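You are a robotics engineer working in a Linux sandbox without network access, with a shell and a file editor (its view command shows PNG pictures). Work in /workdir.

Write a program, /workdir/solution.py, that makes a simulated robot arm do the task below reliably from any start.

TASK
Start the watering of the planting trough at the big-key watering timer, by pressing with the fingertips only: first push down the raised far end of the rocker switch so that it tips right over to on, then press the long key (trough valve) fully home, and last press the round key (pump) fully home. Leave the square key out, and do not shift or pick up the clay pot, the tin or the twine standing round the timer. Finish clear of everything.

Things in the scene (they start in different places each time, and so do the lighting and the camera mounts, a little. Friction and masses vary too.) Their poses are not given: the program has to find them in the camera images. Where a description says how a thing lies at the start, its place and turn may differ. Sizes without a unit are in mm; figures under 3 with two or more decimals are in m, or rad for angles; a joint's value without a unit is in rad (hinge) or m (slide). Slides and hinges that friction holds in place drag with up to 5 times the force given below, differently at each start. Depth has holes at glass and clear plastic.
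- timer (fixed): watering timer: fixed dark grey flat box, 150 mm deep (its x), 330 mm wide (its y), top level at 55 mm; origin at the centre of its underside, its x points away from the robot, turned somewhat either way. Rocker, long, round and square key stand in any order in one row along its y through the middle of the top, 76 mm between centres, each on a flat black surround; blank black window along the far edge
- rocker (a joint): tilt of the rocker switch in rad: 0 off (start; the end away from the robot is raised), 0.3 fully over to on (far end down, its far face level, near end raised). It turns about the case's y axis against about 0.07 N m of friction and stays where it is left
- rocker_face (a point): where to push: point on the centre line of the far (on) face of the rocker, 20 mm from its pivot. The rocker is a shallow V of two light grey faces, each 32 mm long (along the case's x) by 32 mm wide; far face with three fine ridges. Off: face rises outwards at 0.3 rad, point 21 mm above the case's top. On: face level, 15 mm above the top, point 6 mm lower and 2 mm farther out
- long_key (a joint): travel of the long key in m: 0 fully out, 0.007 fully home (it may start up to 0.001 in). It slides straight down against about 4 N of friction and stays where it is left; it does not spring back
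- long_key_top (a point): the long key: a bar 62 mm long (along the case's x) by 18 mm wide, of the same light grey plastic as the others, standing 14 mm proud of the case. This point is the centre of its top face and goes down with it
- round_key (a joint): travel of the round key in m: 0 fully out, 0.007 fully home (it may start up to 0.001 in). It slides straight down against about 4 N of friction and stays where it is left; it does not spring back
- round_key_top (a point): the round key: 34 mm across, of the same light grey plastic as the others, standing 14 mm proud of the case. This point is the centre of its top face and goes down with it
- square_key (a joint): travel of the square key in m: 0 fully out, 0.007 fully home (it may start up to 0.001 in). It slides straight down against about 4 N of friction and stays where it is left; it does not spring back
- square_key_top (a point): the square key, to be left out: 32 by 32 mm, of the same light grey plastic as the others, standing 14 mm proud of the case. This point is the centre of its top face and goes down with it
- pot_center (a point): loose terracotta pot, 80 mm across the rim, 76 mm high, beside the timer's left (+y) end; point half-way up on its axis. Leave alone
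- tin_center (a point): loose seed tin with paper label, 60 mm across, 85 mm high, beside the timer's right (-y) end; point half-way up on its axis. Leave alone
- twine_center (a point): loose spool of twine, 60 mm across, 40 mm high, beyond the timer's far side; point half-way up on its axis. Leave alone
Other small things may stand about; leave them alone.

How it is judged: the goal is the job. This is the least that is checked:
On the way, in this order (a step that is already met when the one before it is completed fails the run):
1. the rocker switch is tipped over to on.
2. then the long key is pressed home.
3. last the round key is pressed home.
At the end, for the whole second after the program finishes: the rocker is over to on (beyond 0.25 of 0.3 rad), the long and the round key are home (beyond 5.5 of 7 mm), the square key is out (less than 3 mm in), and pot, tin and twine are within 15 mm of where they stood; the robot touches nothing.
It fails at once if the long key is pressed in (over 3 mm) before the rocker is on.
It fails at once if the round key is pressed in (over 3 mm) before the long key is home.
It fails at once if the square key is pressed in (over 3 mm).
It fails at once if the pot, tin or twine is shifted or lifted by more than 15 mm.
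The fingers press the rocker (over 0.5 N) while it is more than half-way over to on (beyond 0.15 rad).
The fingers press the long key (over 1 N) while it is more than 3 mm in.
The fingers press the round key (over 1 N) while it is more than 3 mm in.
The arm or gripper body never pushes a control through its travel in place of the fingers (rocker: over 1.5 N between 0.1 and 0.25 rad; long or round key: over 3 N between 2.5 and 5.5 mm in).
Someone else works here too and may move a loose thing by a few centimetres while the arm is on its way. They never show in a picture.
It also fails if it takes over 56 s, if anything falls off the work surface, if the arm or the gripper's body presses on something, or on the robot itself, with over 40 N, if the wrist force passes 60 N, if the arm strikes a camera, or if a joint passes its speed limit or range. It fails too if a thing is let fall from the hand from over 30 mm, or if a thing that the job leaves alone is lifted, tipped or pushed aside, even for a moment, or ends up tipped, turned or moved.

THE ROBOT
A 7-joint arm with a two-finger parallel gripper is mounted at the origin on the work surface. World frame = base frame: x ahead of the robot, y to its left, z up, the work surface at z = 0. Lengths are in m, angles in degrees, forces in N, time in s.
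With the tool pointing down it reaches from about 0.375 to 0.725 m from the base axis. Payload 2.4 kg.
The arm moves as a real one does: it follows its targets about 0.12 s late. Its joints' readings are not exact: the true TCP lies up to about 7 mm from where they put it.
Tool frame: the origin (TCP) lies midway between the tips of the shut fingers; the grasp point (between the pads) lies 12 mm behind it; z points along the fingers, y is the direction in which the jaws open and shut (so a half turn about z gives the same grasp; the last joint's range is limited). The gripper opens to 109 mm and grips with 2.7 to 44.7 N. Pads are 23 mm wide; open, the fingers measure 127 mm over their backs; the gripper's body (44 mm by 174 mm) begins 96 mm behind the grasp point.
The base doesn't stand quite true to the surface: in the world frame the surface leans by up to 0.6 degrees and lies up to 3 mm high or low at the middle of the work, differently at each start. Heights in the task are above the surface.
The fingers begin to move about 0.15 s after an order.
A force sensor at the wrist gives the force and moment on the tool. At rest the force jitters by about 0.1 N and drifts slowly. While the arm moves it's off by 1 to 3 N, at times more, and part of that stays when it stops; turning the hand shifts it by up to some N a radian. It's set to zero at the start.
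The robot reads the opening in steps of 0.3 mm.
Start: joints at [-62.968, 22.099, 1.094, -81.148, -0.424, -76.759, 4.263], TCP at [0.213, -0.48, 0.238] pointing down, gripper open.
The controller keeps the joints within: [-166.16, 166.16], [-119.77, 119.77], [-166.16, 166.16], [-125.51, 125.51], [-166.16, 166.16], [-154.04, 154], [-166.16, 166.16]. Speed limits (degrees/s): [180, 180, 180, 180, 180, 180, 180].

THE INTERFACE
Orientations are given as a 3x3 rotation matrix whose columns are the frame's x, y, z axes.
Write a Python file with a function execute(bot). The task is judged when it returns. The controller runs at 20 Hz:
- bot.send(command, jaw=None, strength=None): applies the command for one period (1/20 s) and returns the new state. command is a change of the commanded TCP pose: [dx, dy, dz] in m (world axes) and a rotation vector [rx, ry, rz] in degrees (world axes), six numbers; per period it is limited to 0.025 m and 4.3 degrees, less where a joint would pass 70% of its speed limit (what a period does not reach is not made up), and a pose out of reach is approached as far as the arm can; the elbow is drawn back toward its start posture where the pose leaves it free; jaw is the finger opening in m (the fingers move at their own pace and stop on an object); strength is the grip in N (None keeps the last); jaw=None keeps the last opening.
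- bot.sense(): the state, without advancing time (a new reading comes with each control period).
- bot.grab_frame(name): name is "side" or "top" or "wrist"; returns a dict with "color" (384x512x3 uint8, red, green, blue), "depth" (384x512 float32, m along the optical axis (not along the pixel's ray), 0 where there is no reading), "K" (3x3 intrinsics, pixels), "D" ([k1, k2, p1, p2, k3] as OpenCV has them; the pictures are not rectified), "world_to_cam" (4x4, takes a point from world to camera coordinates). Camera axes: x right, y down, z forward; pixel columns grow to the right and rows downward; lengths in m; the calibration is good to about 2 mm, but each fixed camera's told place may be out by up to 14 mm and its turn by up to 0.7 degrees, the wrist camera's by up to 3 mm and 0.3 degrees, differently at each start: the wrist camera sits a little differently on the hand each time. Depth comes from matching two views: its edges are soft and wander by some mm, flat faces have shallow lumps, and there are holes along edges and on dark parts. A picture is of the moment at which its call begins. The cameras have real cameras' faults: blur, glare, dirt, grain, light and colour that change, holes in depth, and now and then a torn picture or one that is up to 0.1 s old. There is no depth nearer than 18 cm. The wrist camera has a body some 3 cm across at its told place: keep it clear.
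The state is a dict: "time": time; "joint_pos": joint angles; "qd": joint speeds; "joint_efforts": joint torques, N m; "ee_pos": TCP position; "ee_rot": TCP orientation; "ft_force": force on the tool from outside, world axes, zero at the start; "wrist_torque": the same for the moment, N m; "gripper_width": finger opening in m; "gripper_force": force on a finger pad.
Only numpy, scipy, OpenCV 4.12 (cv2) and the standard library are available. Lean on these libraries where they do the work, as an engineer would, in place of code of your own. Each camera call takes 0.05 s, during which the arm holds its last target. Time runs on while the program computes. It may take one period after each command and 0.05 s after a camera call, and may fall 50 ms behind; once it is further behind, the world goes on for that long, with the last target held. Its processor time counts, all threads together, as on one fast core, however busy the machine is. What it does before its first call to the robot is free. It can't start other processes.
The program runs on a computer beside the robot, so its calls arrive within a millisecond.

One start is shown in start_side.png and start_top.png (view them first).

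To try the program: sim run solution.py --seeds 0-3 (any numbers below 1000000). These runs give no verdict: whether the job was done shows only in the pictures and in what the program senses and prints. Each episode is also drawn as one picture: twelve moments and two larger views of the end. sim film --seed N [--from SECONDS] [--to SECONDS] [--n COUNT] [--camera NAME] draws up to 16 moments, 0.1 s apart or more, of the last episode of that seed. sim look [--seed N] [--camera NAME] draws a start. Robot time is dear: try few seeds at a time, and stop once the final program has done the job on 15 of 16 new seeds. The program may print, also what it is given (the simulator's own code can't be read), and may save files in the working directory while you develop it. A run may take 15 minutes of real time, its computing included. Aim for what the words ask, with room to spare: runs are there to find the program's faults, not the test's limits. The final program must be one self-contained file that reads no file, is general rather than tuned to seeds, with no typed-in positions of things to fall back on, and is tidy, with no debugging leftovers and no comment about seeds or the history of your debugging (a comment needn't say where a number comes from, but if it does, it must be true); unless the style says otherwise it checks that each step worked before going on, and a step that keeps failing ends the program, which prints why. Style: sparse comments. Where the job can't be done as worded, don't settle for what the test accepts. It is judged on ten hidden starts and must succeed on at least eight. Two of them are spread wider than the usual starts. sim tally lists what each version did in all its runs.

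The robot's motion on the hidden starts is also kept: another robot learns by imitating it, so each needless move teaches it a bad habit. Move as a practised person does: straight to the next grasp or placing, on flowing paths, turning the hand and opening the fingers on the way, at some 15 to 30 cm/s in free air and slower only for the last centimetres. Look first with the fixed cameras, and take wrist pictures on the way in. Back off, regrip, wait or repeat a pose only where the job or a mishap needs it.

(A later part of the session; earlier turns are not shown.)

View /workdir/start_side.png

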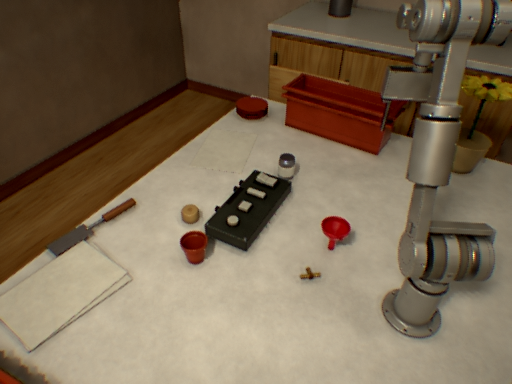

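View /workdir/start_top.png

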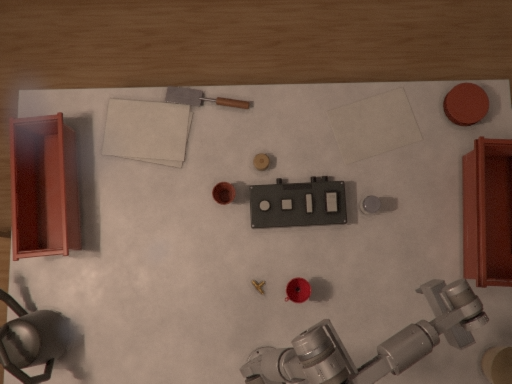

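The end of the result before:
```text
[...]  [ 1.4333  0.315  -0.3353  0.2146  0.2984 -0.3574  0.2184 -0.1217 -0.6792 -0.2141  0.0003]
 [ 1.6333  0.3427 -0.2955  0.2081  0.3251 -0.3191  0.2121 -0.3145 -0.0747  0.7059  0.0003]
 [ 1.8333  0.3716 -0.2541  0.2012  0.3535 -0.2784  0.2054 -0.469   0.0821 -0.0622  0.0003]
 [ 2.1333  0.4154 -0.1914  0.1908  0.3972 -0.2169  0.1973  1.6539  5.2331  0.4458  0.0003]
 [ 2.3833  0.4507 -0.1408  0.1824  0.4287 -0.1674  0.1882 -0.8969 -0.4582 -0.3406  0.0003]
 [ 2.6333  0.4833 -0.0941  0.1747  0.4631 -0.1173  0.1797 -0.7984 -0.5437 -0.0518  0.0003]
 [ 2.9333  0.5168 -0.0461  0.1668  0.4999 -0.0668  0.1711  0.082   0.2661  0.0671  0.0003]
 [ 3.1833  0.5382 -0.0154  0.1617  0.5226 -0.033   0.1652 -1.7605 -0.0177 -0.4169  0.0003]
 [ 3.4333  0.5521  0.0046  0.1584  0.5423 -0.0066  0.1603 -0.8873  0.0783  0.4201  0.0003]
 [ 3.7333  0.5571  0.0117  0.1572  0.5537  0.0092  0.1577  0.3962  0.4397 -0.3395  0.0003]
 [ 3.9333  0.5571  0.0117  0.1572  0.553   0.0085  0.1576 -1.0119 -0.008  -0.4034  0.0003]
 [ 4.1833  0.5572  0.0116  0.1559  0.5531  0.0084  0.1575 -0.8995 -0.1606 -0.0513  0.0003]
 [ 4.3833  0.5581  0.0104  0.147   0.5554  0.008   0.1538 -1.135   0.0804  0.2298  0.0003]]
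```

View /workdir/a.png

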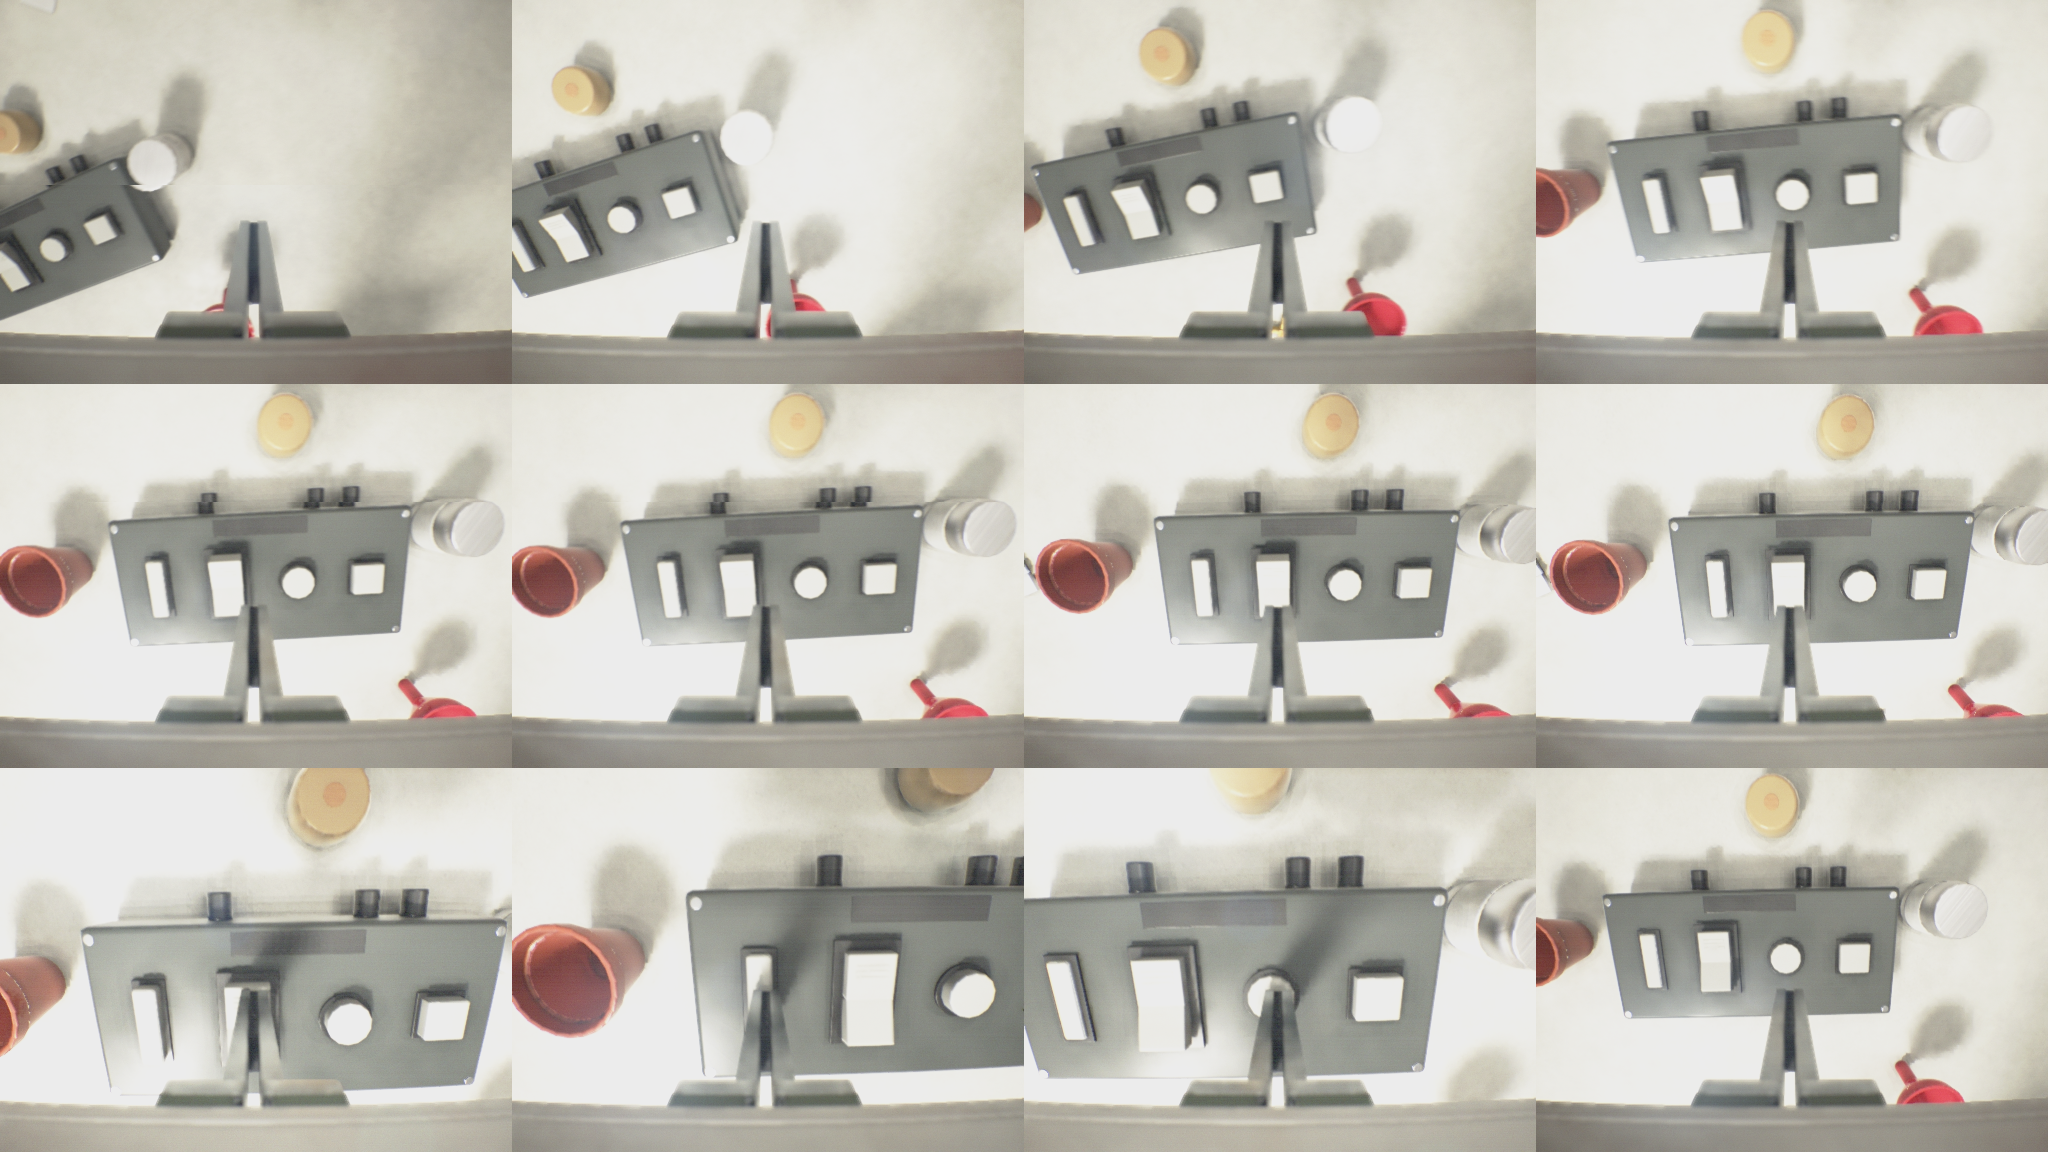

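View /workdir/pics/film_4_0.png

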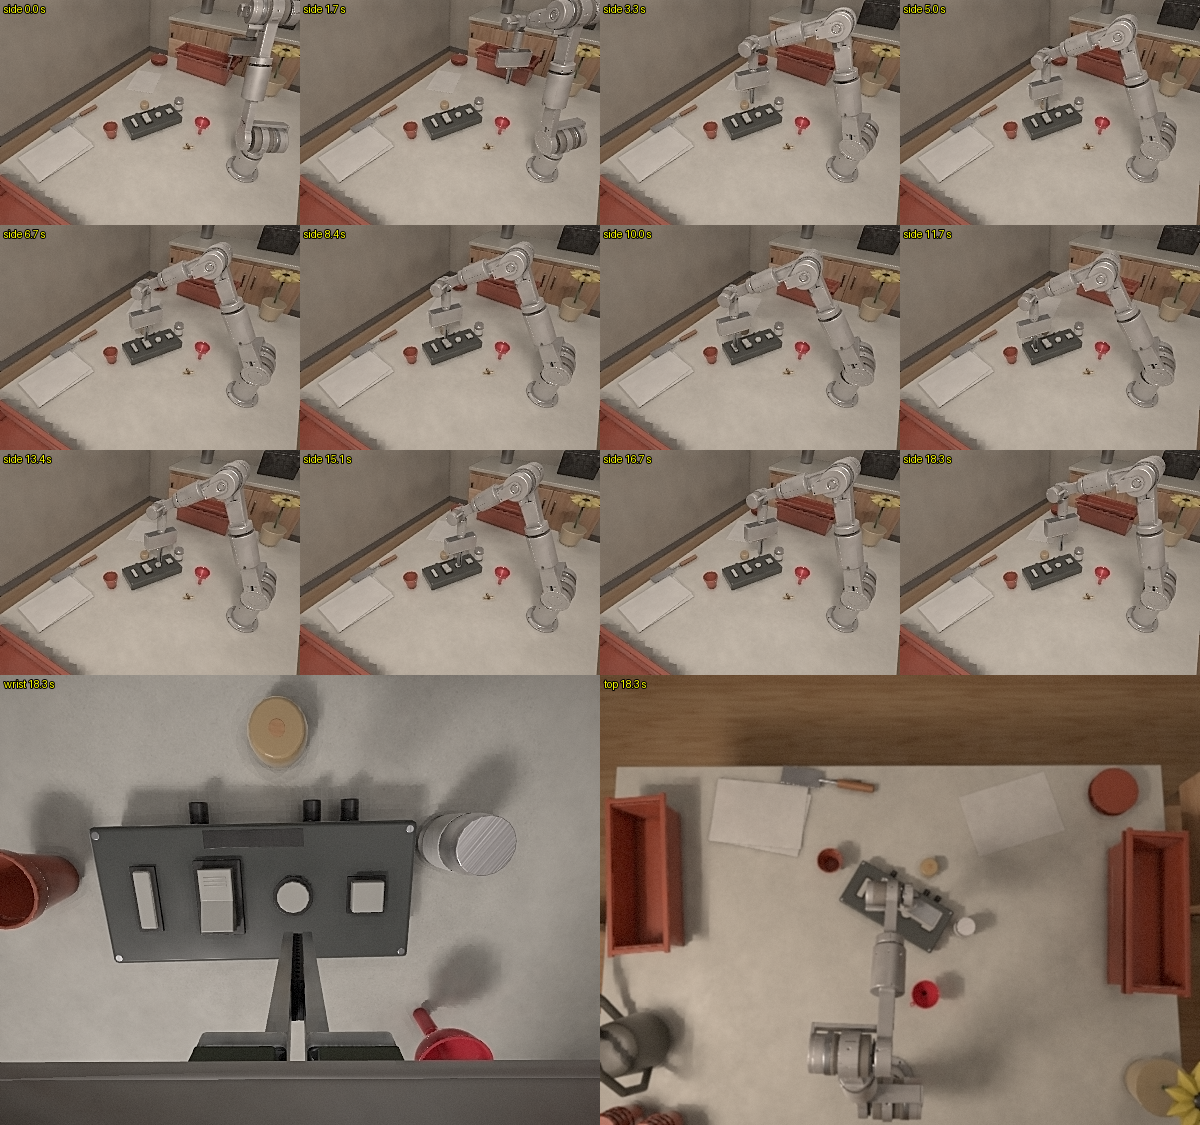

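```bash
cd /workdir; cat > solution.py <<'E'
"""Start the watering timer: tip the rocker on, then press the long key and the round key home."""
import itertools

import cv2
import numpy as np
from scipy.interpolate import BPoly
from scipy.optimize import linear_sum_assignment
from scipy.spatial.transform import Rotation

CASE_SIZE = np.array([0.150, 0.330])
CASE_HEIGHT = 0.055
KEY_PROUD = 0.014
PITCH = 0.076
SLOTS = PITCH * (np.arange(4) - 1.5)
OUTLINES = {"rocker": (0.063, 0.032), "long key": (0.062, 0.018),
            "round key": (0.034, 0.034), "square key": (0.032, 0.032)}
NAMES = list(OUTLINES)
ORDERS = list(itertools.permutations(range(4)))
# In pressing order: aim along the case's x, tip height over the case at first touch and at the stop.
PRESSES = {"rocker": (0.020, 0.024, 0.015), "long key": (0.0, 0.014, 0.007), "round key": (0.0, 0.014, 0.007)}

UP = np.array([0.0, 0.0, 1.0])
PERIOD = 0.05
LAG = 0.12
MAX_STEP = 0.024
TRAVEL_SPEED = 0.27
HOP_SPEED = 0.19
PRESS_SPEED = 0.016
SPEED_UP = 0.6
SLOW_DOWN = 0.3
STANDOFF = 0.007

TOUCH_FORCE = 1.3
STOP_RISE = 3.5
MAX_FORCE = 28.0
MIN_STROKE = 0.005
HOME_TOLERANCE = 0.0035

PIXEL = 0.002
MIN_MATCH = 0.65
MIN_LEAD = 0.08


class StepFailed(Exception):
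    pass


def turn(yaw):
    return Rotation.from_euler("z", yaw).as_matrix()


def cloud(frame, step):
    v, u = step * np.array(np.nonzero(frame["depth"][::step, ::step] > 0))
    if not len(u):
        return np.empty((0, 3))
    rays = cv2.undistortPoints(np.c_[u, v].astype(float)[:, None], frame["K"], np.asarray(frame["D"]))[:, 0]
    pose = np.linalg.inv(frame["world_to_cam"])
    return (np.c_[rays, np.ones(len(u))] * frame["depth"][v, u, None]) @ pose[:3, :3].T + pose[:3, 3]


def fit_surface(points):
    design = np.c_[points[:, :2], np.ones(len(points))]
    plane = np.array([0, 0, np.median(points[:, 2])])
    for band in (0.02, 0.012, 0.008):
        near = abs(design @ plane - points[:, 2]) < band
        plane = np.linalg.lstsq(design[near], points[near, 2], rcond=None)[0]
    return plane


def find_case(frame):
    """Centre of the top and yaw of the most case-like block in a fixed camera's depth, or None."""
    cell, corner, shape = 0.008, np.array([0.2, -0.5]), (88, 125)
    points = cloud(frame, 2)
    index = np.rint((points[:, :2] - corner) / cell).astype(int)
    inside = np.all((index >= 0) & (index < shape), axis=1)
    points, index = points[inside], index[inside]
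    if len(points) < 1000:
        return None
    plane = fit_surface(points[::3])
    height = points[:, 2] - points[:, :2] @ plane[:2] - plane[2]
    grid = np.zeros(shape, np.float32)
    grid[tuple(index.T)] = np.where((height > 0.035) & (height < 0.09), 1, -1)

    offsets = cell * np.moveaxis(np.mgrid[-26:27, -26:27], 0, -1)
    found = []
    for yaw in np.radians(np.arange(-72, 73, 4)):
        beyond = (abs(offsets @ turn(yaw)[:2, :2]) - CASE_SIZE / 2).max(-1)
        kernel = np.select([beyond < 0, beyond < 0.02], [1, -1]).astype(np.float32)
        fit = cv2.filter2D(grid, -1, kernel / abs(kernel).sum(), borderType=cv2.BORDER_CONSTANT)
        _, score, _, (col, row) = cv2.minMaxLoc(fit)
        found.append((score, yaw, row, col))
    _, yaw, row, col = max(found)
    xy = corner + cell * np.array([row, col])
    return np.r_[xy, xy @ plane[:2] + plane[2] + CASE_HEIGHT], yaw


def key_template(name):
    x, y = PIXEL * np.mgrid[-22:23, -15:16]
    a, b = np.array(OUTLINES[name]) / 2
    beyond = np.hypot(x, y) - a if name == "round key" else np.maximum(abs(x) - a, abs(y) - b)
    return np.clip(0.5 - beyond / (2 * PIXEL), 0, 1).astype(np.float32)


TEMPLATES = [key_template(name) for name in NAMES]


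def plan_view(frame, centre, yaw, half):
    """Grey view of the level plane through centre (rows along x, columns along y) and its valid mask."""
    axes, to_cam = turn(yaw), frame["world_to_cam"]
    corner = centre - axes[:, :2] @ (half * PIXEL)
    to_ray = to_cam[:3, :3] @ np.c_[axes[:, 1] * PIXEL, axes[:, 0] * PIXEL, corner]
    to_ray[:, 2] += to_cam[:3, 3]
    u, v = cv2.initUndistortRectifyMap(frame["K"], np.asarray(frame["D"]), np.linalg.inv(to_ray), np.eye(3),
                                       (2 * half[1] + 1, 2 * half[0] + 1), cv2.CV_32FC1)
    grey = cv2.cvtColor(frame["color"], cv2.COLOR_RGB2GRAY)
    view = cv2.remap(grey, u, v, cv2.INTER_LINEAR, borderMode=cv2.BORDER_REPLICATE)
    return view.astype(np.float32), cv2.remap(np.ones_like(grey), u, v, cv2.INTER_NEAREST)


def match_row(frame, centre, yaw, orders):
    """Fit the key row near a guess. Returns centre, yaw and likeness[slot, shape], or None."""
    reach, pitch = 20, round(PITCH / PIXEL)
    rows, cols = np.array(TEMPLATES[0].shape) // 2
    half = np.array([rows + reach, cols + reach + 3 * pitch // 2])
    windows = [np.s_[..., slot * pitch:slot * pitch + 2 * reach + 1] for slot in range(4)]
    found = []
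    for angle in yaw + np.radians(np.arange(-5, 6)):
        view, valid = plan_view(frame, centre + KEY_PROUD * UP, angle, half)
        whole = cv2.erode(valid, np.ones((35, 23), np.uint8))[rows:-rows, cols:-cols]
        fits = whole * np.array([cv2.matchTemplate(view, t, cv2.TM_CCOEFF_NORMED) for t in TEMPLATES])
        fits = np.array([fits[window] for window in windows])
        for order in orders:
            _, score, _, (col, row) = cv2.minMaxLoc(fits[range(4), order].sum(0))
            found.append((score, angle, row, col, fits, whole))
    score, angle, row, col, fits, whole = max(found, key=lambda item: item[0])
    in_view = sum(int(whole[window][row, col]) for window in windows)
    if in_view < 2 or score < MIN_MATCH * in_view or not (0 < row < 2 * reach and 0 < col < 2 * reach):
        return None
    shift = turn(angle) @ [row - reach, col - reach, 0] * PIXEL
    return centre + shift, angle, fits[..., row - 1:row + 2, col - 1:col + 2].max((2, 3))


class Timer:
    """Running estimate of the timer's pose (centre of its top, yaw) and of the order of its keys."""

    def __init__(self, bot):
        self.bot = bot
        self.sightings = []
        self.touch_offset = 0.0
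        for _ in range(3):
            matches = [match for match in map(self.survey, ("top", "side")) if match]
            if matches:
                break
        else:
            raise StepFailed("the fixed cameras do not show the timer")
        best, self.yaw, _ = max(matches, key=lambda match: match[2].max(1).sum())
        centres, _, likenesses = zip(*(m for m in matches if np.linalg.norm((m[0] - best)[:2]) < 0.05))
        self.centre, self.likeness = np.mean(centres, 0), sum(likenesses)

    def survey(self, camera):
        frame = self.bot.grab_frame(camera)
        case = find_case(frame)
        return case and match_row(frame, *case, ORDERS)

    def glance(self):
        """Add a wrist picture; the median over pictures sheds torn and late ones."""
        frame = self.bot.grab_frame("wrist")
        x, y, z = ((cloud(frame, 4) - self.centre) @ turn(self.yaw)).T
        bare = (abs(x) < 0.065) & (abs(y) < 0.15) & (abs(z) < 0.035)
        if bare.sum() < 100:
            return
        match = match_row(frame, self.centre + np.quantile(z[bare], 0.45) * UP, self.yaw, [self.order()])
        if match:
            centre, yaw, likeness = match
            self.likeness = self.likeness + likeness
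            self.sightings.append(np.r_[centre, yaw])
            pose = np.median(self.sightings[-5:], 0)
            self.centre, self.yaw = pose[:3], pose[3]

    def order(self):
        return tuple(linear_sum_assignment(self.likeness, maximize=True)[1])

    def certain(self):
        if len(self.sightings) < 2:
            return False
        agreeing = np.linalg.norm(np.array(self.sightings)[:, :3] - self.centre, axis=1) < 0.004
        second, best = sorted(self.likeness[range(4), order].sum() for order in ORDERS)[-2:]
        return agreeing.sum() >= 2 and best - second > MIN_LEAD

    def point(self, name, height):
        slot = self.order().index(NAMES.index(name))
        return self.centre + turn(self.yaw) @ [PRESSES[name][0], SLOTS[slot], height + self.touch_offset]

    def hand_rotation(self):
        return Rotation.from_matrix(turn(self.yaw) @ np.diag([1, -1, -1]))


class Arm:
    def __init__(self, bot):
        state = bot.sense()
        self.bot = bot
        self.target = np.array(state["ee_pos"])
        self.rotation = Rotation.from_matrix(state["ee_rot"])
        self.trail = [np.r_[state["time"], self.target]]

    def step(self, target, rotation=None, trim=False):
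        """One period toward a pose, fingers shut; trim works off the arm's sideways following error."""
        move = target - self.target
        move *= MAX_STEP / max(np.linalg.norm(move), MAX_STEP)
        self.target = self.target + move
        spin = np.zeros(3)
        if rotation is not None:
            spin = (rotation * self.rotation.inv()).as_rotvec(degrees=True)
            spin *= 4 / max(np.linalg.norm(spin), 4)
            self.rotation = Rotation.from_rotvec(spin, degrees=True) * self.rotation
        if trim:
            state, trail = self.bot.sense(), np.array(self.trail[-8:])
            due = [np.interp(state["time"] - LAG, trail[:, 0], trail[:, axis]) for axis in (1, 2)]
            move[:2] += np.clip(0.15 * (due - state["ee_pos"][:2]), -0.0005, 0.0005)
        state = self.bot.send(np.r_[move, spin], jaw=0.0, strength=30.0)
        self.trail.append(np.r_[state["time"], self.target])
        return state

    def sweep(self, aim, leave, arrive, top_speed, glance=None):
        """Follow a Bezier curve with handles leave and arrive to aim(), a pose that glances may shift."""
        start, start_rotation = self.target, self.rotation
        goal, _ = aim()
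        u, speed, since_glance = 0.0, 0.0, 2
        while u < 1:
            wanted, rotation = aim()
            goal = goal + np.clip(0.35 * (wanted - goal), -0.004, 0.004)
            curve = BPoly(np.array([start, start + leave, goal + arrive, goal])[:, None], [0, 1])
            ahead = np.linspace(u, 1, 60)
            lengths = np.r_[0, np.linalg.norm(np.diff(curve(ahead), axis=0), axis=1).cumsum()]
            looking = bool(glance) and since_glance >= 2 and 0.05 < lengths[-1] < 0.27
            # A picture costs a period, which is made up half before it and half after.
            span = PERIOD * (1 + 0.5 * (looking or since_glance == 0))
            braking = np.sqrt(PRESS_SPEED ** 2 + 2 * SLOW_DOWN * max(lengths[-1] - speed * span, 0))
            speed = min(speed + SPEED_UP * span, top_speed, braking)
            u = np.interp(speed * span, lengths, ahead)
            share = np.sin(min(u / 0.7, 1) * np.pi / 2) ** 2
            self.step(curve(u), (rotation * start_rotation.inv()) ** share * start_rotation, lengths[-1] < 0.03)
            since_glance += 1
            if looking:
                glance()
                since_glance = 0

    def lift(self, height=0.08):
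        pose = self.target + height * UP, self.rotation
        self.sweep(lambda: pose, height / 3 * UP, -height / 3 * UP, HOP_SPEED)


def approach(arm, timer, name):
    def aim():
        return timer.point(name, PRESSES[name][1] + STANDOFF), timer.hand_rotation()

    way = aim()[0] - arm.target
    if way[2] < -0.06:
        arm.sweep(aim, 0.5 * way * [1, 1, 0], -way[2] * UP, TRAVEL_SPEED, timer.glance)
    else:
        arch = 0.035 + 0.12 * np.linalg.norm(way)
        arm.sweep(aim, (arch + way[2]) * UP, arch * UP, HOP_SPEED)
    if not timer.certain() or np.linalg.norm(aim()[0] - arm.target) > 0.003:
        raise StepFailed("the wrist pictures do not settle where it is")


def press(arm, timer, name):
    """Push down until the control has slid and met its stop. Returns the stop's height error."""
    top, home = (timer.point(name, height)[2] for height in PRESSES[name][1:])
    free = [arm.bot.sense()["ft_force"][2]]
    heights, forces, touch = [], [], None
    while arm.target[2] > home - 0.016:
        state = arm.step(arm.target - PRESS_SPEED * PERIOD * UP, trim=touch is None)
        z = state["ee_pos"][2]
        if z > top + 0.004:
            free.append(state["ft_force"][2])
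        force = state["ft_force"][2] - np.median(free)
        heights.append(z)
        forces.append(force)
        if force < TOUCH_FORCE:
            touch = None
            continue
        if touch is None:
            touch = z
        slid = touch - z > MIN_STROKE and abs(z - home) < 0.006
        stalled = len(forces) > 2 and force - forces[-3] > STOP_RISE and heights[-3] - z < 0.0005
        if (slid and stalled) or (force > MAX_FORCE and (slid or abs(z - home) < HOME_TOLERANCE)):
            print(f"{name}: stop met after {1000 * (touch - z):.1f} mm, at {force:.0f} N")
            return z - home
        if force > MAX_FORCE:
            raise StepFailed(f"the fingers were blocked {1000 * (z - home):+.1f} mm from its stop")
    raise StepFailed("the fingers met no stop")


def look_again(arm, timer):
    pose = timer.centre + turn(timer.yaw) @ [-0.03, 0, 0.11], timer.hand_rotation()
    arm.sweep(lambda: pose, 0.08 * UP, np.zeros(3), HOP_SPEED)
    timer.sightings.clear()
    for _ in range(5):
        timer.glance()


def operate(arm, timer, name):
    for attempt in range(3):
        if attempt:
            look_again(arm, timer)
        try:
            approach(arm, timer, name)
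            timer.touch_offset += press(arm, timer, name)
            return
        except StepFailed as error:
            print(f"{name}: {error}")
    arm.lift()
    raise StepFailed(f"the {name} could not be pressed in three tries")


def execute(bot):
    try:
        timer = Timer(bot)
        arm = Arm(bot)
        for name in PRESSES:
            operate(arm, timer, name)
        arm.lift()
        print("Watering started.")
    except StepFailed as error:
        print(f"Stopped: {error}.")
E
cat > wrap.txt <<'E'

import pickle
_ex=execute
def execute(bot):
    np.set_printoptions(precision=4,suppress=True,linewidth=160)
    fr=[];log=[];shots=[];T=[]
    class B:
        sense=staticmethod(bot.sense)
        def send(s,*a,**k):
            r=bot.send(*a,**k);log.append(np.r_[r['time'],r['ee_pos'],r['ft_force']]);return r
        def grab_frame(s,n):
            f=bot.grab_frame(n);fr.append((n,f));return f
    global press
    p0=press
    def press(arm,timer,name):
        T.append(timer)
        r=p0(arm,timer,name);s=bot.sense()
        print('   err mm',((s['ee_pos']-timer.point(name,PRESSES[name][2]))@turn(timer.yaw)*1e3).round(1),'reach %.3f'%np.hypot(*s['ee_pos'][:2]))
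        return r
    _ex(B()); press=p0
    if T:
        t=T[0];sc=sorted(t.likeness[range(4),o].sum() for o in ORDERS)
        print(t.centre,np.degrees(t.yaw).round(1),t.order(),'lead %.2f'%(sc[-1]-sc[-2]),len(t.sightings),'/',len(fr)-2)
        S=np.array(t.sightings);print(np.c_[(S[:,:3]-t.centre)@turn(t.yaw)*1e3,np.degrees(S[:,3]-t.yaw)].round(0).astype(int).tolist())
        for i in range(6): bot.send(np.zeros(6))
        pickle.dump((t.centre,t.yaw,t.order(),fr,[bot.grab_frame('wrist') for i in range(3)],np.array(log)),open('/workdir/d/r%d.pkl'%(int(fr[0][1]['color'].sum())%100000),'wb'))
E
cat solution.py wrap.txt > dbg.py; sim run dbg.py --seeds 1-4
```

```text
seed 1: ran (13.5 s)
  peaks (forces smoothed over 0.04 s; joint_speed as a share of its limit): {'wrist_N': 20.03, 'joint_speed': 0.16}
  printed:
    rocker: stop met after 8.1 mm, at 18 N
       err mm [ 2.3 -1.3 -1.8] reach 0.687
    long key: stop met after 6.7 mm, at 17 N
       err mm [-0.1  0.2  0.1] reach 0.651
    round key: stop met after 6.4 mm, at 18 N
       err mm [-0.3 -1.9 -0.1] reach 0.653
    Watering started.
    [0.6391 0.1239 0.0504] 13.0 (np.int64(0), np.int64(2), np.int64(1), np.int64(3)) lead 0.56 5 / 5
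    [[0, 1, 0, 1], [0, 1, 0, 0], [0, -1, 0, -1], [0, -1, 0, 0], [0, 0, 0, 0]]
seed 2: ran (11.85 s)
  peaks (forces smoothed over 0.04 s; joint_speed as a share of its limit): {'wrist_N': 20.43, 'joint_speed': 0.15}
  printed:
    rocker: stop met after 8.7 mm, at 16 N
       err mm [3.4 0.4 0.4] reach 0.573
    long key: stop met after 6.6 mm, at 18 N
       err mm [-0.1  0.2  0.4] reach 0.573
    round key: stop met after 6.9 mm, at 16 N
       err mm [-0.2  0.1  0.3] reach 0.604
    Watering started.
    [0.5595 0.0363 0.0495] -13.5 (np.int64(3), np.int64(0), np.int64(1), np.int64(2)) lead 0.58 5 / 5
    [[-1, 2, 0, 0], [1, 0, 0, -1], [0, -1, 0, 0], [0, 0, 0, 0], [0, 0, 0, 0]]
seed 3: ran (13.4 s)
  peaks (forces smoothed over 0.04 s; joint_speed as a share of its limit): {'wrist_N': 27.57, 'joint_speed': 0.18}
  printed:
    rocker: stop met after 8.8 mm, at 15 N
       err mm [ 2.1 -2.1 -1.4] reach 0.565
    long key: stop met after 6.9 mm, at 15 N
       err mm [ 0.7  1.1 -0.5] reach 0.616
    round key: stop met after 6.6 mm, at 25 N
       err mm [0.1 0.2 0.4] reach 0.520
    Watering started.
    [ 0.558  -0.0234  0.0498] 23.0 (np.int64(1), np.int64(3), np.int64(0), np.int64(2)) lead 0.67 5 / 5
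    [[-2, 2, 0, -2], [0, 0, 0, 0], [-1, -1, 0, 0], [0, 0, 0, 0], [0, -2, 0, 0]]
seed 4: ran (12.25 s)
  peaks (forces smoothed over 0.04 s; joint_speed as a share of its limit): {'wrist_N': 26.97, 'joint_speed': 0.24}
  printed:
    rocker: stop met after 8.6 mm, at 23 N
       err mm [ 3.2 -0.7  4.5] reach 0.571
    long key: stop met after 7.0 mm, at 25 N
       err mm [-0.4  0.5  0.5] reach 0.514
    round key: stop met after 6.4 mm, at 22 N
       err mm [-0.4  0.1 -1.4] reach 0.596
    Watering started.
    [ 0.5695 -0.0618  0.0491] -42.0 (np.int64(1), np.int64(0), np.int64(2), np.int64(3)) lead 0.70 5 / 5
    [[0, 0, 1, 0], [0, 0, 0, 0], [0, 0, 0, 0], [0, 0, 0, 0], [0, -2, 0, 0]]
seed 1 drawn, picture: /workdir/pics/film_8_1.png
seed 2 drawn, picture: /workdir/pics/film_8_2.png
seed 3 drawn, picture: /workdir/pics/film_8_3.png
seed 4 drawn, picture: /workdir/pics/film_8_4.png
4 run
```

```bash
cd /workdir; cat > t3.py <<'E'
import pickle,glob,os,sys,numpy as np,cv2
from solution import *
fs=sorted(glob.glob('d/r*.pkl'),key=os.path.getmtime)[-int(sys.argv[1]):]
tiles=[]
for p in fs:
    c,yaw,order,fr,end,log=pickle.load(open(p,'rb'))
    pl=np.full((150,512,3),255,'u1')
    v=np.linalg.norm(np.diff(log[:,1:4],axis=0),axis=1)/np.diff(log[:,0])
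    for t,y,col in((log[1:,0],v*400,(255,0,0)),(log[:,0],log[:,3]*550,(0,150,0)),(log[:,0],log[:,6]*4,(0,0,255))):
        cv2.polylines(pl,[np.c_[t*34,140-y].astype('i4')],False,col)
    tiles.append(np.vstack([end[0]['color'][60:290,:,::-1],pl]))
    P=(np.vstack([cloud(f,1) for f in end])-c)@turn(yaw)
    def h(x,y):
        m=(abs(P[:,0]-x)<.004)&(abs(P[:,1]-y)<.004);return np.median(P[m,2])*1e3 if m.any() else np.nan
    o=[]
    for n,x in(('rocker',.02),('rocker',-.02),('long key',0),('round key',0),('square key',0)):
        y=SLOTS[order.index(NAMES.index(n))];o.append('%s %.1f'%(n,h(x,y)-np.nanmean([h(0,y+.038),h(0,y-.038)])))
    print(p,o)
while len(tiles)%4: tiles.append(tiles[0]*0)
cv2.imwrite('a.png',np.vstack([np.hstack(tiles[i:i+4]) for i in range(0,len(tiles),4)]))
E
python3 -W ignore t3.py 4; sim film --seed 4 --from 3 --to 12 --n 16 --camera wrist
```

View /workdir/a.png

```text
d/r8876.pkl ['rocker 15.5', 'rocker 22.2', 'long key 7.0', 'round key 7.3', 'square key 13.6']
d/r48647.pkl ['rocker 15.5', 'rocker 21.1', 'long key 6.9', 'round key 7.2', 'square key 13.8']
d/r72631.pkl ['rocker 15.4', 'rocker 21.4', 'long key 7.0', 'round key 7.3', 'square key 13.6']
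d/r77963.pkl ['rocker 15.7', 'rocker 21.3', 'long key 7.1', 'round key 7.3', 'square key 14.0']
picture: /workdir/pics/part_0_4.png
```

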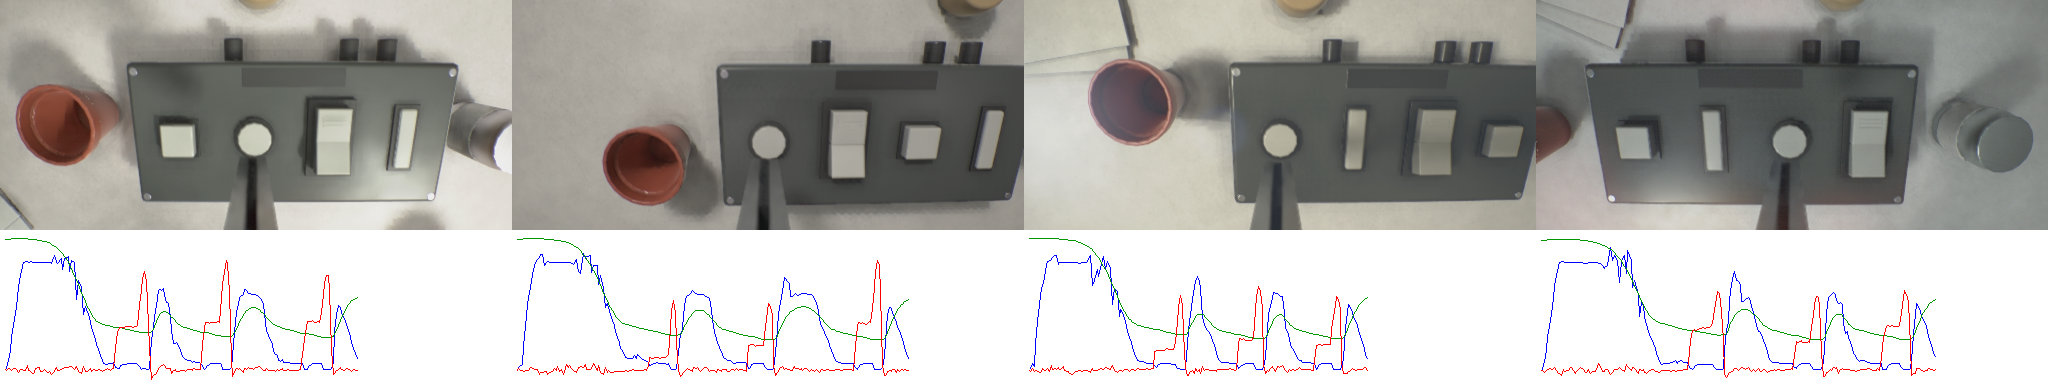

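```bash
cd /workdir; sed -i 's/^STANDOFF = 0.007/STANDOFF = 0.008/; s/abs(z - home) < 0.006$/abs(z - home) < top - home - 0.001/; s/z > top + 0.004/z > top + 0.005/' solution.py
cat solution.py > fault.py; cat >> fault.py <<'E'

_op=operate
def operate(arm,timer,name):
    if name=='long key': timer.centre=timer.centre+turn(timer.yaw)@[0,0.025,0]
    _op(arm,timer,name)
E
sim run fault.py --seeds 5
```

```text
seed 5: ran (14.95 s)
  peaks (forces smoothed over 0.04 s; joint_speed as a share of its limit): {'wrist_N': 26.54, 'joint_speed': 0.18}
  printed:
    rocker: stop met after 9.0 mm, at 19 N
    long key: the wrist pictures do not settle where it is
    long key: stop met after 7.1 mm, at 23 N
    round key: stop met after 7.0 mm, at 20 N
    Watering started.
seed 5 drawn, picture: /workdir/pics/film_9_5.png
1 run
```

```bash
cd /workdir; cat solution.py > fault.py; cat >> fault.py <<'E'

_op=operate
def operate(arm,timer,name):
    if name=='long key':
        d=turn(timer.yaw)@[0,0.025,0]; timer.centre=timer.centre+d; timer.sightings=[s+np.r_[d,0] for s in timer.sightings]
    _op(arm,timer,name)
E
sim run fault.py --seeds 6
```

```text
seed 6: ran (17.45 s)
  peaks (forces smoothed over 0.04 s; joint_speed as a share of its limit): {'wrist_N': 30.95, 'joint_speed': 0.17}
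  printed:
    rocker: stop met after 8.4 mm, at 15 N
    long key: the fingers were blocked -6.7 mm from its stop
    long key: stop met after 6.8 mm, at 14 N
    round key: stop met after 6.7 mm, at 15 N
    Watering started.
seed 6 drawn, picture: /workdir/pics/film_10_6.png
1 run
```

```bash
cd /workdir; sim run solution.py --seeds 100-107 | grep -v drawn
```

```text
seed 100: ran (12.95 s)
  peaks (forces smoothed over 0.04 s; joint_speed as a share of its limit): {'wrist_N': 24.32, 'joint_speed': 0.17}
  printed:
    rocker: stop met after 8.4 mm, at 18 N
    long key: stop met after 7.2 mm, at 16 N
    round key: stop met after 6.4 mm, at 21 N
    Watering started.
seed 101: ran (12.4 s)
  peaks (forces smoothed over 0.04 s; joint_speed as a share of its limit): {'wrist_N': 26.79, 'joint_speed': 0.17}
  printed:
    rocker: stop met after 9.2 mm, at 22 N
    long key: stop met after 6.8 mm, at 25 N
    round key: stop met after 6.7 mm, at 21 N
    Watering started.
seed 102: ran (12.35 s, 0.05 s of it while the program computed)
  peaks (forces smoothed over 0.04 s; joint_speed as a share of its limit): {'wrist_N': 33.15, 'joint_speed': 0.19}
  printed:
    rocker: stop met after 8.9 mm, at 18 N
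    long key: stop met after 7.3 mm, at 30 N
    round key: stop met after 7.0 mm, at 22 N
    Watering started.
seed 103: ran (12.7 s)
  peaks (forces smoothed over 0.04 s; joint_speed as a share of its limit): {'wrist_N': 24.51, 'joint_speed': 0.19}
  printed:
    rocker: stop met after 8.9 mm, at 12 N
    long key: stop met after 6.7 mm, at 23 N
    round key: stop met after 7.0 mm, at 21 N
    Watering started.
seed 104: ran (12.8 s)
  peaks (forces smoothed over 0.04 s; joint_speed as a share of its limit): {'wrist_N': 24.1, 'joint_speed': 0.15}
  printed:
    rocker: stop met after 8.6 mm, at 16 N
    long key: stop met after 6.6 mm, at 21 N
    round key: stop met after 6.7 mm, at 15 N
    Watering started.
seed 105: ran (13.15 s)
  peaks (forces smoothed over 0.04 s; joint_speed as a share of its limit): {'wrist_N': 27.49, 'joint_speed': 0.19}
  printed:
    rocker: stop met after 8.8 mm, at 20 N
    long key: stop met after 6.7 mm, at 20 N
    round key: stop met after 6.6 mm, at 24 N
    Watering started.
seed 106: ran (13.05 s)
  peaks (forces smoothed over 0.04 s; joint_speed as a share of its limit): {'wrist_N': 24.24, 'joint_speed': 0.18}
  printed:
    rocker: stop met after 8.7 mm, at 11 N
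    long key: stop met after 6.3 mm, at 20 N
    round key: stop met after 6.4 mm, at 21 N
    Watering started.
seed 107: ran (13.15 s)
  peaks (forces smoothed over 0.04 s; joint_speed as a share of its limit): {'wrist_N': 30.19, 'joint_speed': 0.17}
  printed:
    rocker: stop met after 8.8 mm, at 20 N
    long key: stop met after 7.0 mm, at 23 N
    round key: stop met after 6.7 mm, at 26 N
    Watering started.
8 run
```

```bash
cd /workdir; sim run solution.py --seeds 108-115 | grep -v drawn; python3 - <<'E'
import cv2,glob,numpy as np
t=[]
for s in range(100,116):
    im=cv2.imread(glob.glob(f'pics/film_*_{s}.png')[0])
    t.append(np.hstack([cv2.resize(im[675:1025,:600],(420,245)),im[790:1035,800:1060]]))
t+=[t[0]*0]*2
cv2.imwrite('a.png',np.vstack([np.hstack(t[i:i+3]) for i in range(0,18,3)]))
E
sim tally
```

View /workdir/a.png

```text
seed 108: ran (12.25 s)
  peaks (forces smoothed over 0.04 s; joint_speed as a share of its limit): {'wrist_N': 21.69, 'joint_speed': 0.15}
  printed:
    rocker: stop met after 9.0 mm, at 18 N
    long key: stop met after 7.0 mm, at 20 N
    round key: stop met after 6.9 mm, at 17 N
    Watering started.
seed 109: ran (12.65 s)
  peaks (forces smoothed over 0.04 s; joint_speed as a share of its limit): {'wrist_N': 25.44, 'joint_speed': 0.19}
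  printed:
    rocker: stop met after 9.2 mm, at 24 N
    long key: stop met after 6.7 mm, at 22 N
    round key: stop met after 7.1 mm, at 24 N
    Watering started.
seed 110: ran (13.25 s)
  peaks (forces smoothed over 0.04 s; joint_speed as a share of its limit): {'wrist_N': 24.94, 'joint_speed': 0.19}
  printed:
    rocker: stop met after 9.1 mm, at 19 N
    long key: stop met after 6.9 mm, at 15 N
    round key: stop met after 6.8 mm, at 22 N
    Watering started.
seed 111: ran (12.6 s)
  peaks (forces smoothed over 0.04 s; joint_speed as a share of its limit): {'wrist_N': 25.83, 'joint_speed': 0.24}
  printed:
    rocker: stop met after 9.1 mm, at 15 N
    long key: stop met after 7.2 mm, at 17 N
    round key: stop met after 7.1 mm, at 23 N
    Watering started.
seed 112: ran (12.65 s)
  peaks (forces smoothed over 0.04 s; joint_speed as a share of its limit): {'wrist_N': 23.28, 'joint_speed': 0.15}
  printed:
    rocker: stop met after 9.1 mm, at 21 N
    long key: stop met after 6.5 mm, at 20 N
    round key: stop met after 6.9 mm, at 18 N
    Watering started.
seed 113: ran (12.15 s, 0.05 s of it while the program computed)
  peaks (forces smoothed over 0.04 s; joint_speed as a share of its limit): {'wrist_N': 27.98, 'joint_speed': 0.17}
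  printed:
    rocker: stop met after 8.6 mm, at 18 N
    long key: stop met after 6.9 mm, at 25 N
    round key: stop met after 6.3 mm, at 24 N
    Watering started.
seed 114: ran (12.7 s)
  peaks (forces smoothed over 0.04 s; joint_speed as a share of its limit): {'wrist_N': 20.92, 'joint_speed': 0.16}
  printed:
    rocker: stop met after 9.1 mm, at 17 N
    long key: stop met after 7.1 mm, at 19 N
    round key: stop met after 6.7 mm, at 13 N
    Watering started.
seed 115: ran (12.3 s)
  peaks (forces smoothed over 0.04 s; joint_speed as a share of its limit): {'wrist_N': 23.78, 'joint_speed': 0.17}
  printed:
    rocker: stop met after 8.9 mm, at 16 N
    long key: stop met after 6.9 mm, at 21 N
    round key: stop met after 7.2 mm, at 21 N
    Watering started.
8 run
version 1, probe.py: 3 runs, on seeds 0-2; peak wrist force 0 N, highest fall 0 mm, largest shift of a thing to be left alone 0 mm
version 2, probe2.py: 1 runs, on seeds 0; peak wrist force 32 N, highest fall 0 mm, largest shift of a thing to be left alone 0 mm
version 3, dbg.py: 4 runs, on seeds 1-4; peak wrist force 28 N, highest fall 0 mm, largest shift of a thing to be left alone 0 mm
version 4, fault.py: 1 runs, on seeds 5; peak wrist force 26 N, highest fall 0 mm, largest shift of a thing to be left alone 0 mm
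version 5, fault.py: 1 runs, on seeds 6; peak wrist force 31 N, highest fall 0 mm, largest shift of a thing to be left alone 0 mm
version 6, solution.py as it stands: 16 runs, on seeds 100-115; peak wrist force 33 N, highest fall 0 mm, largest shift of a thing to be left alone 0 mm
```

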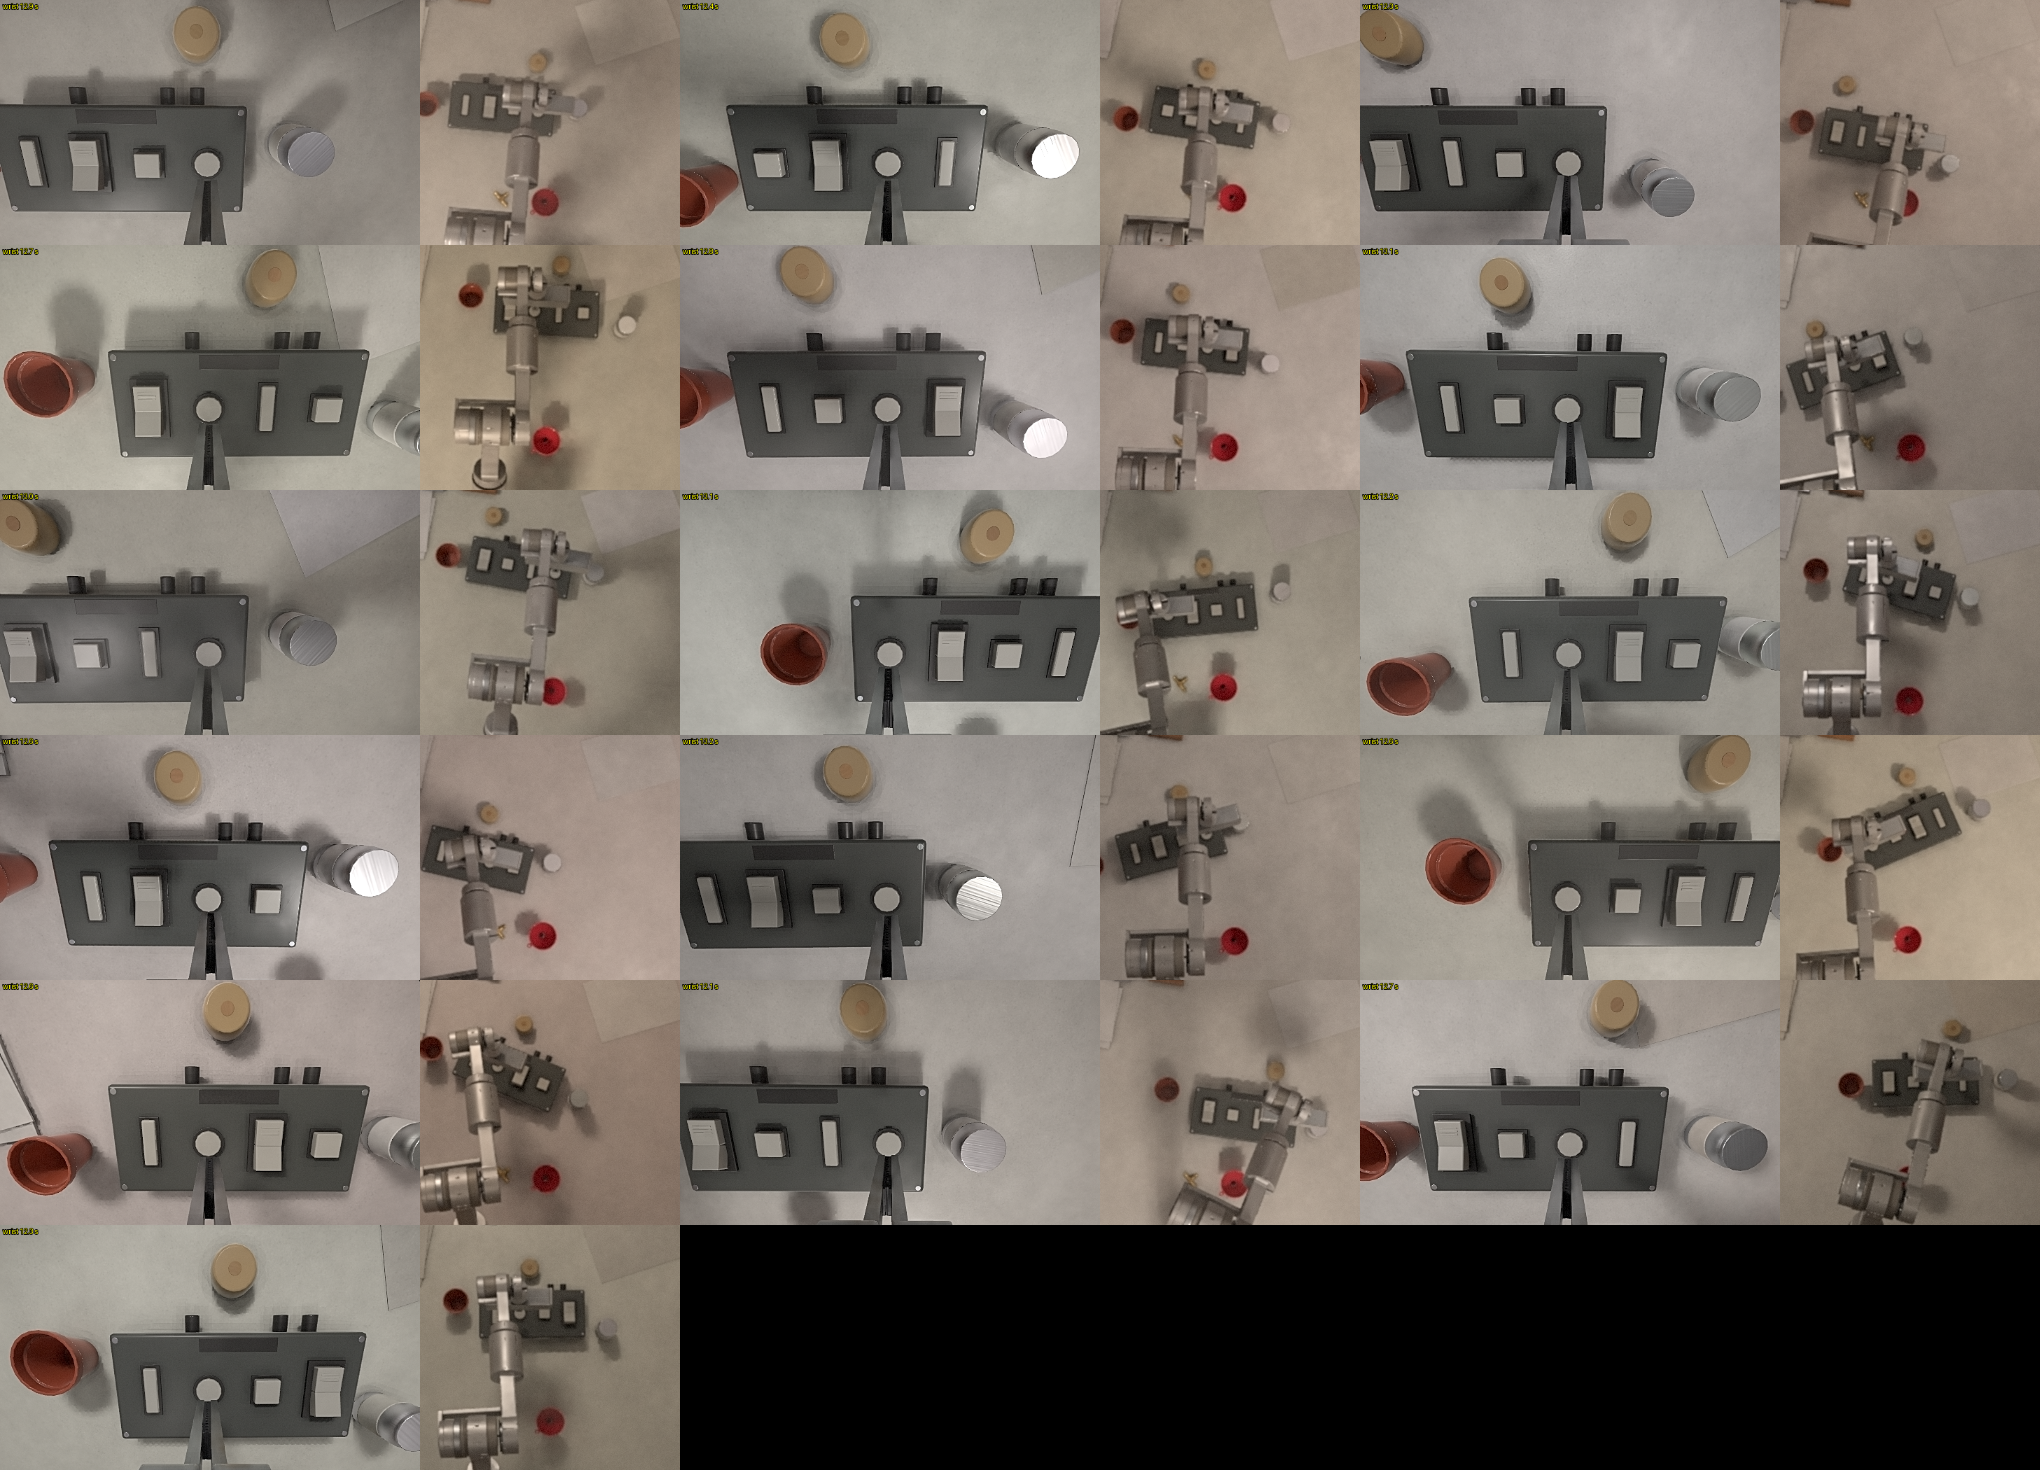

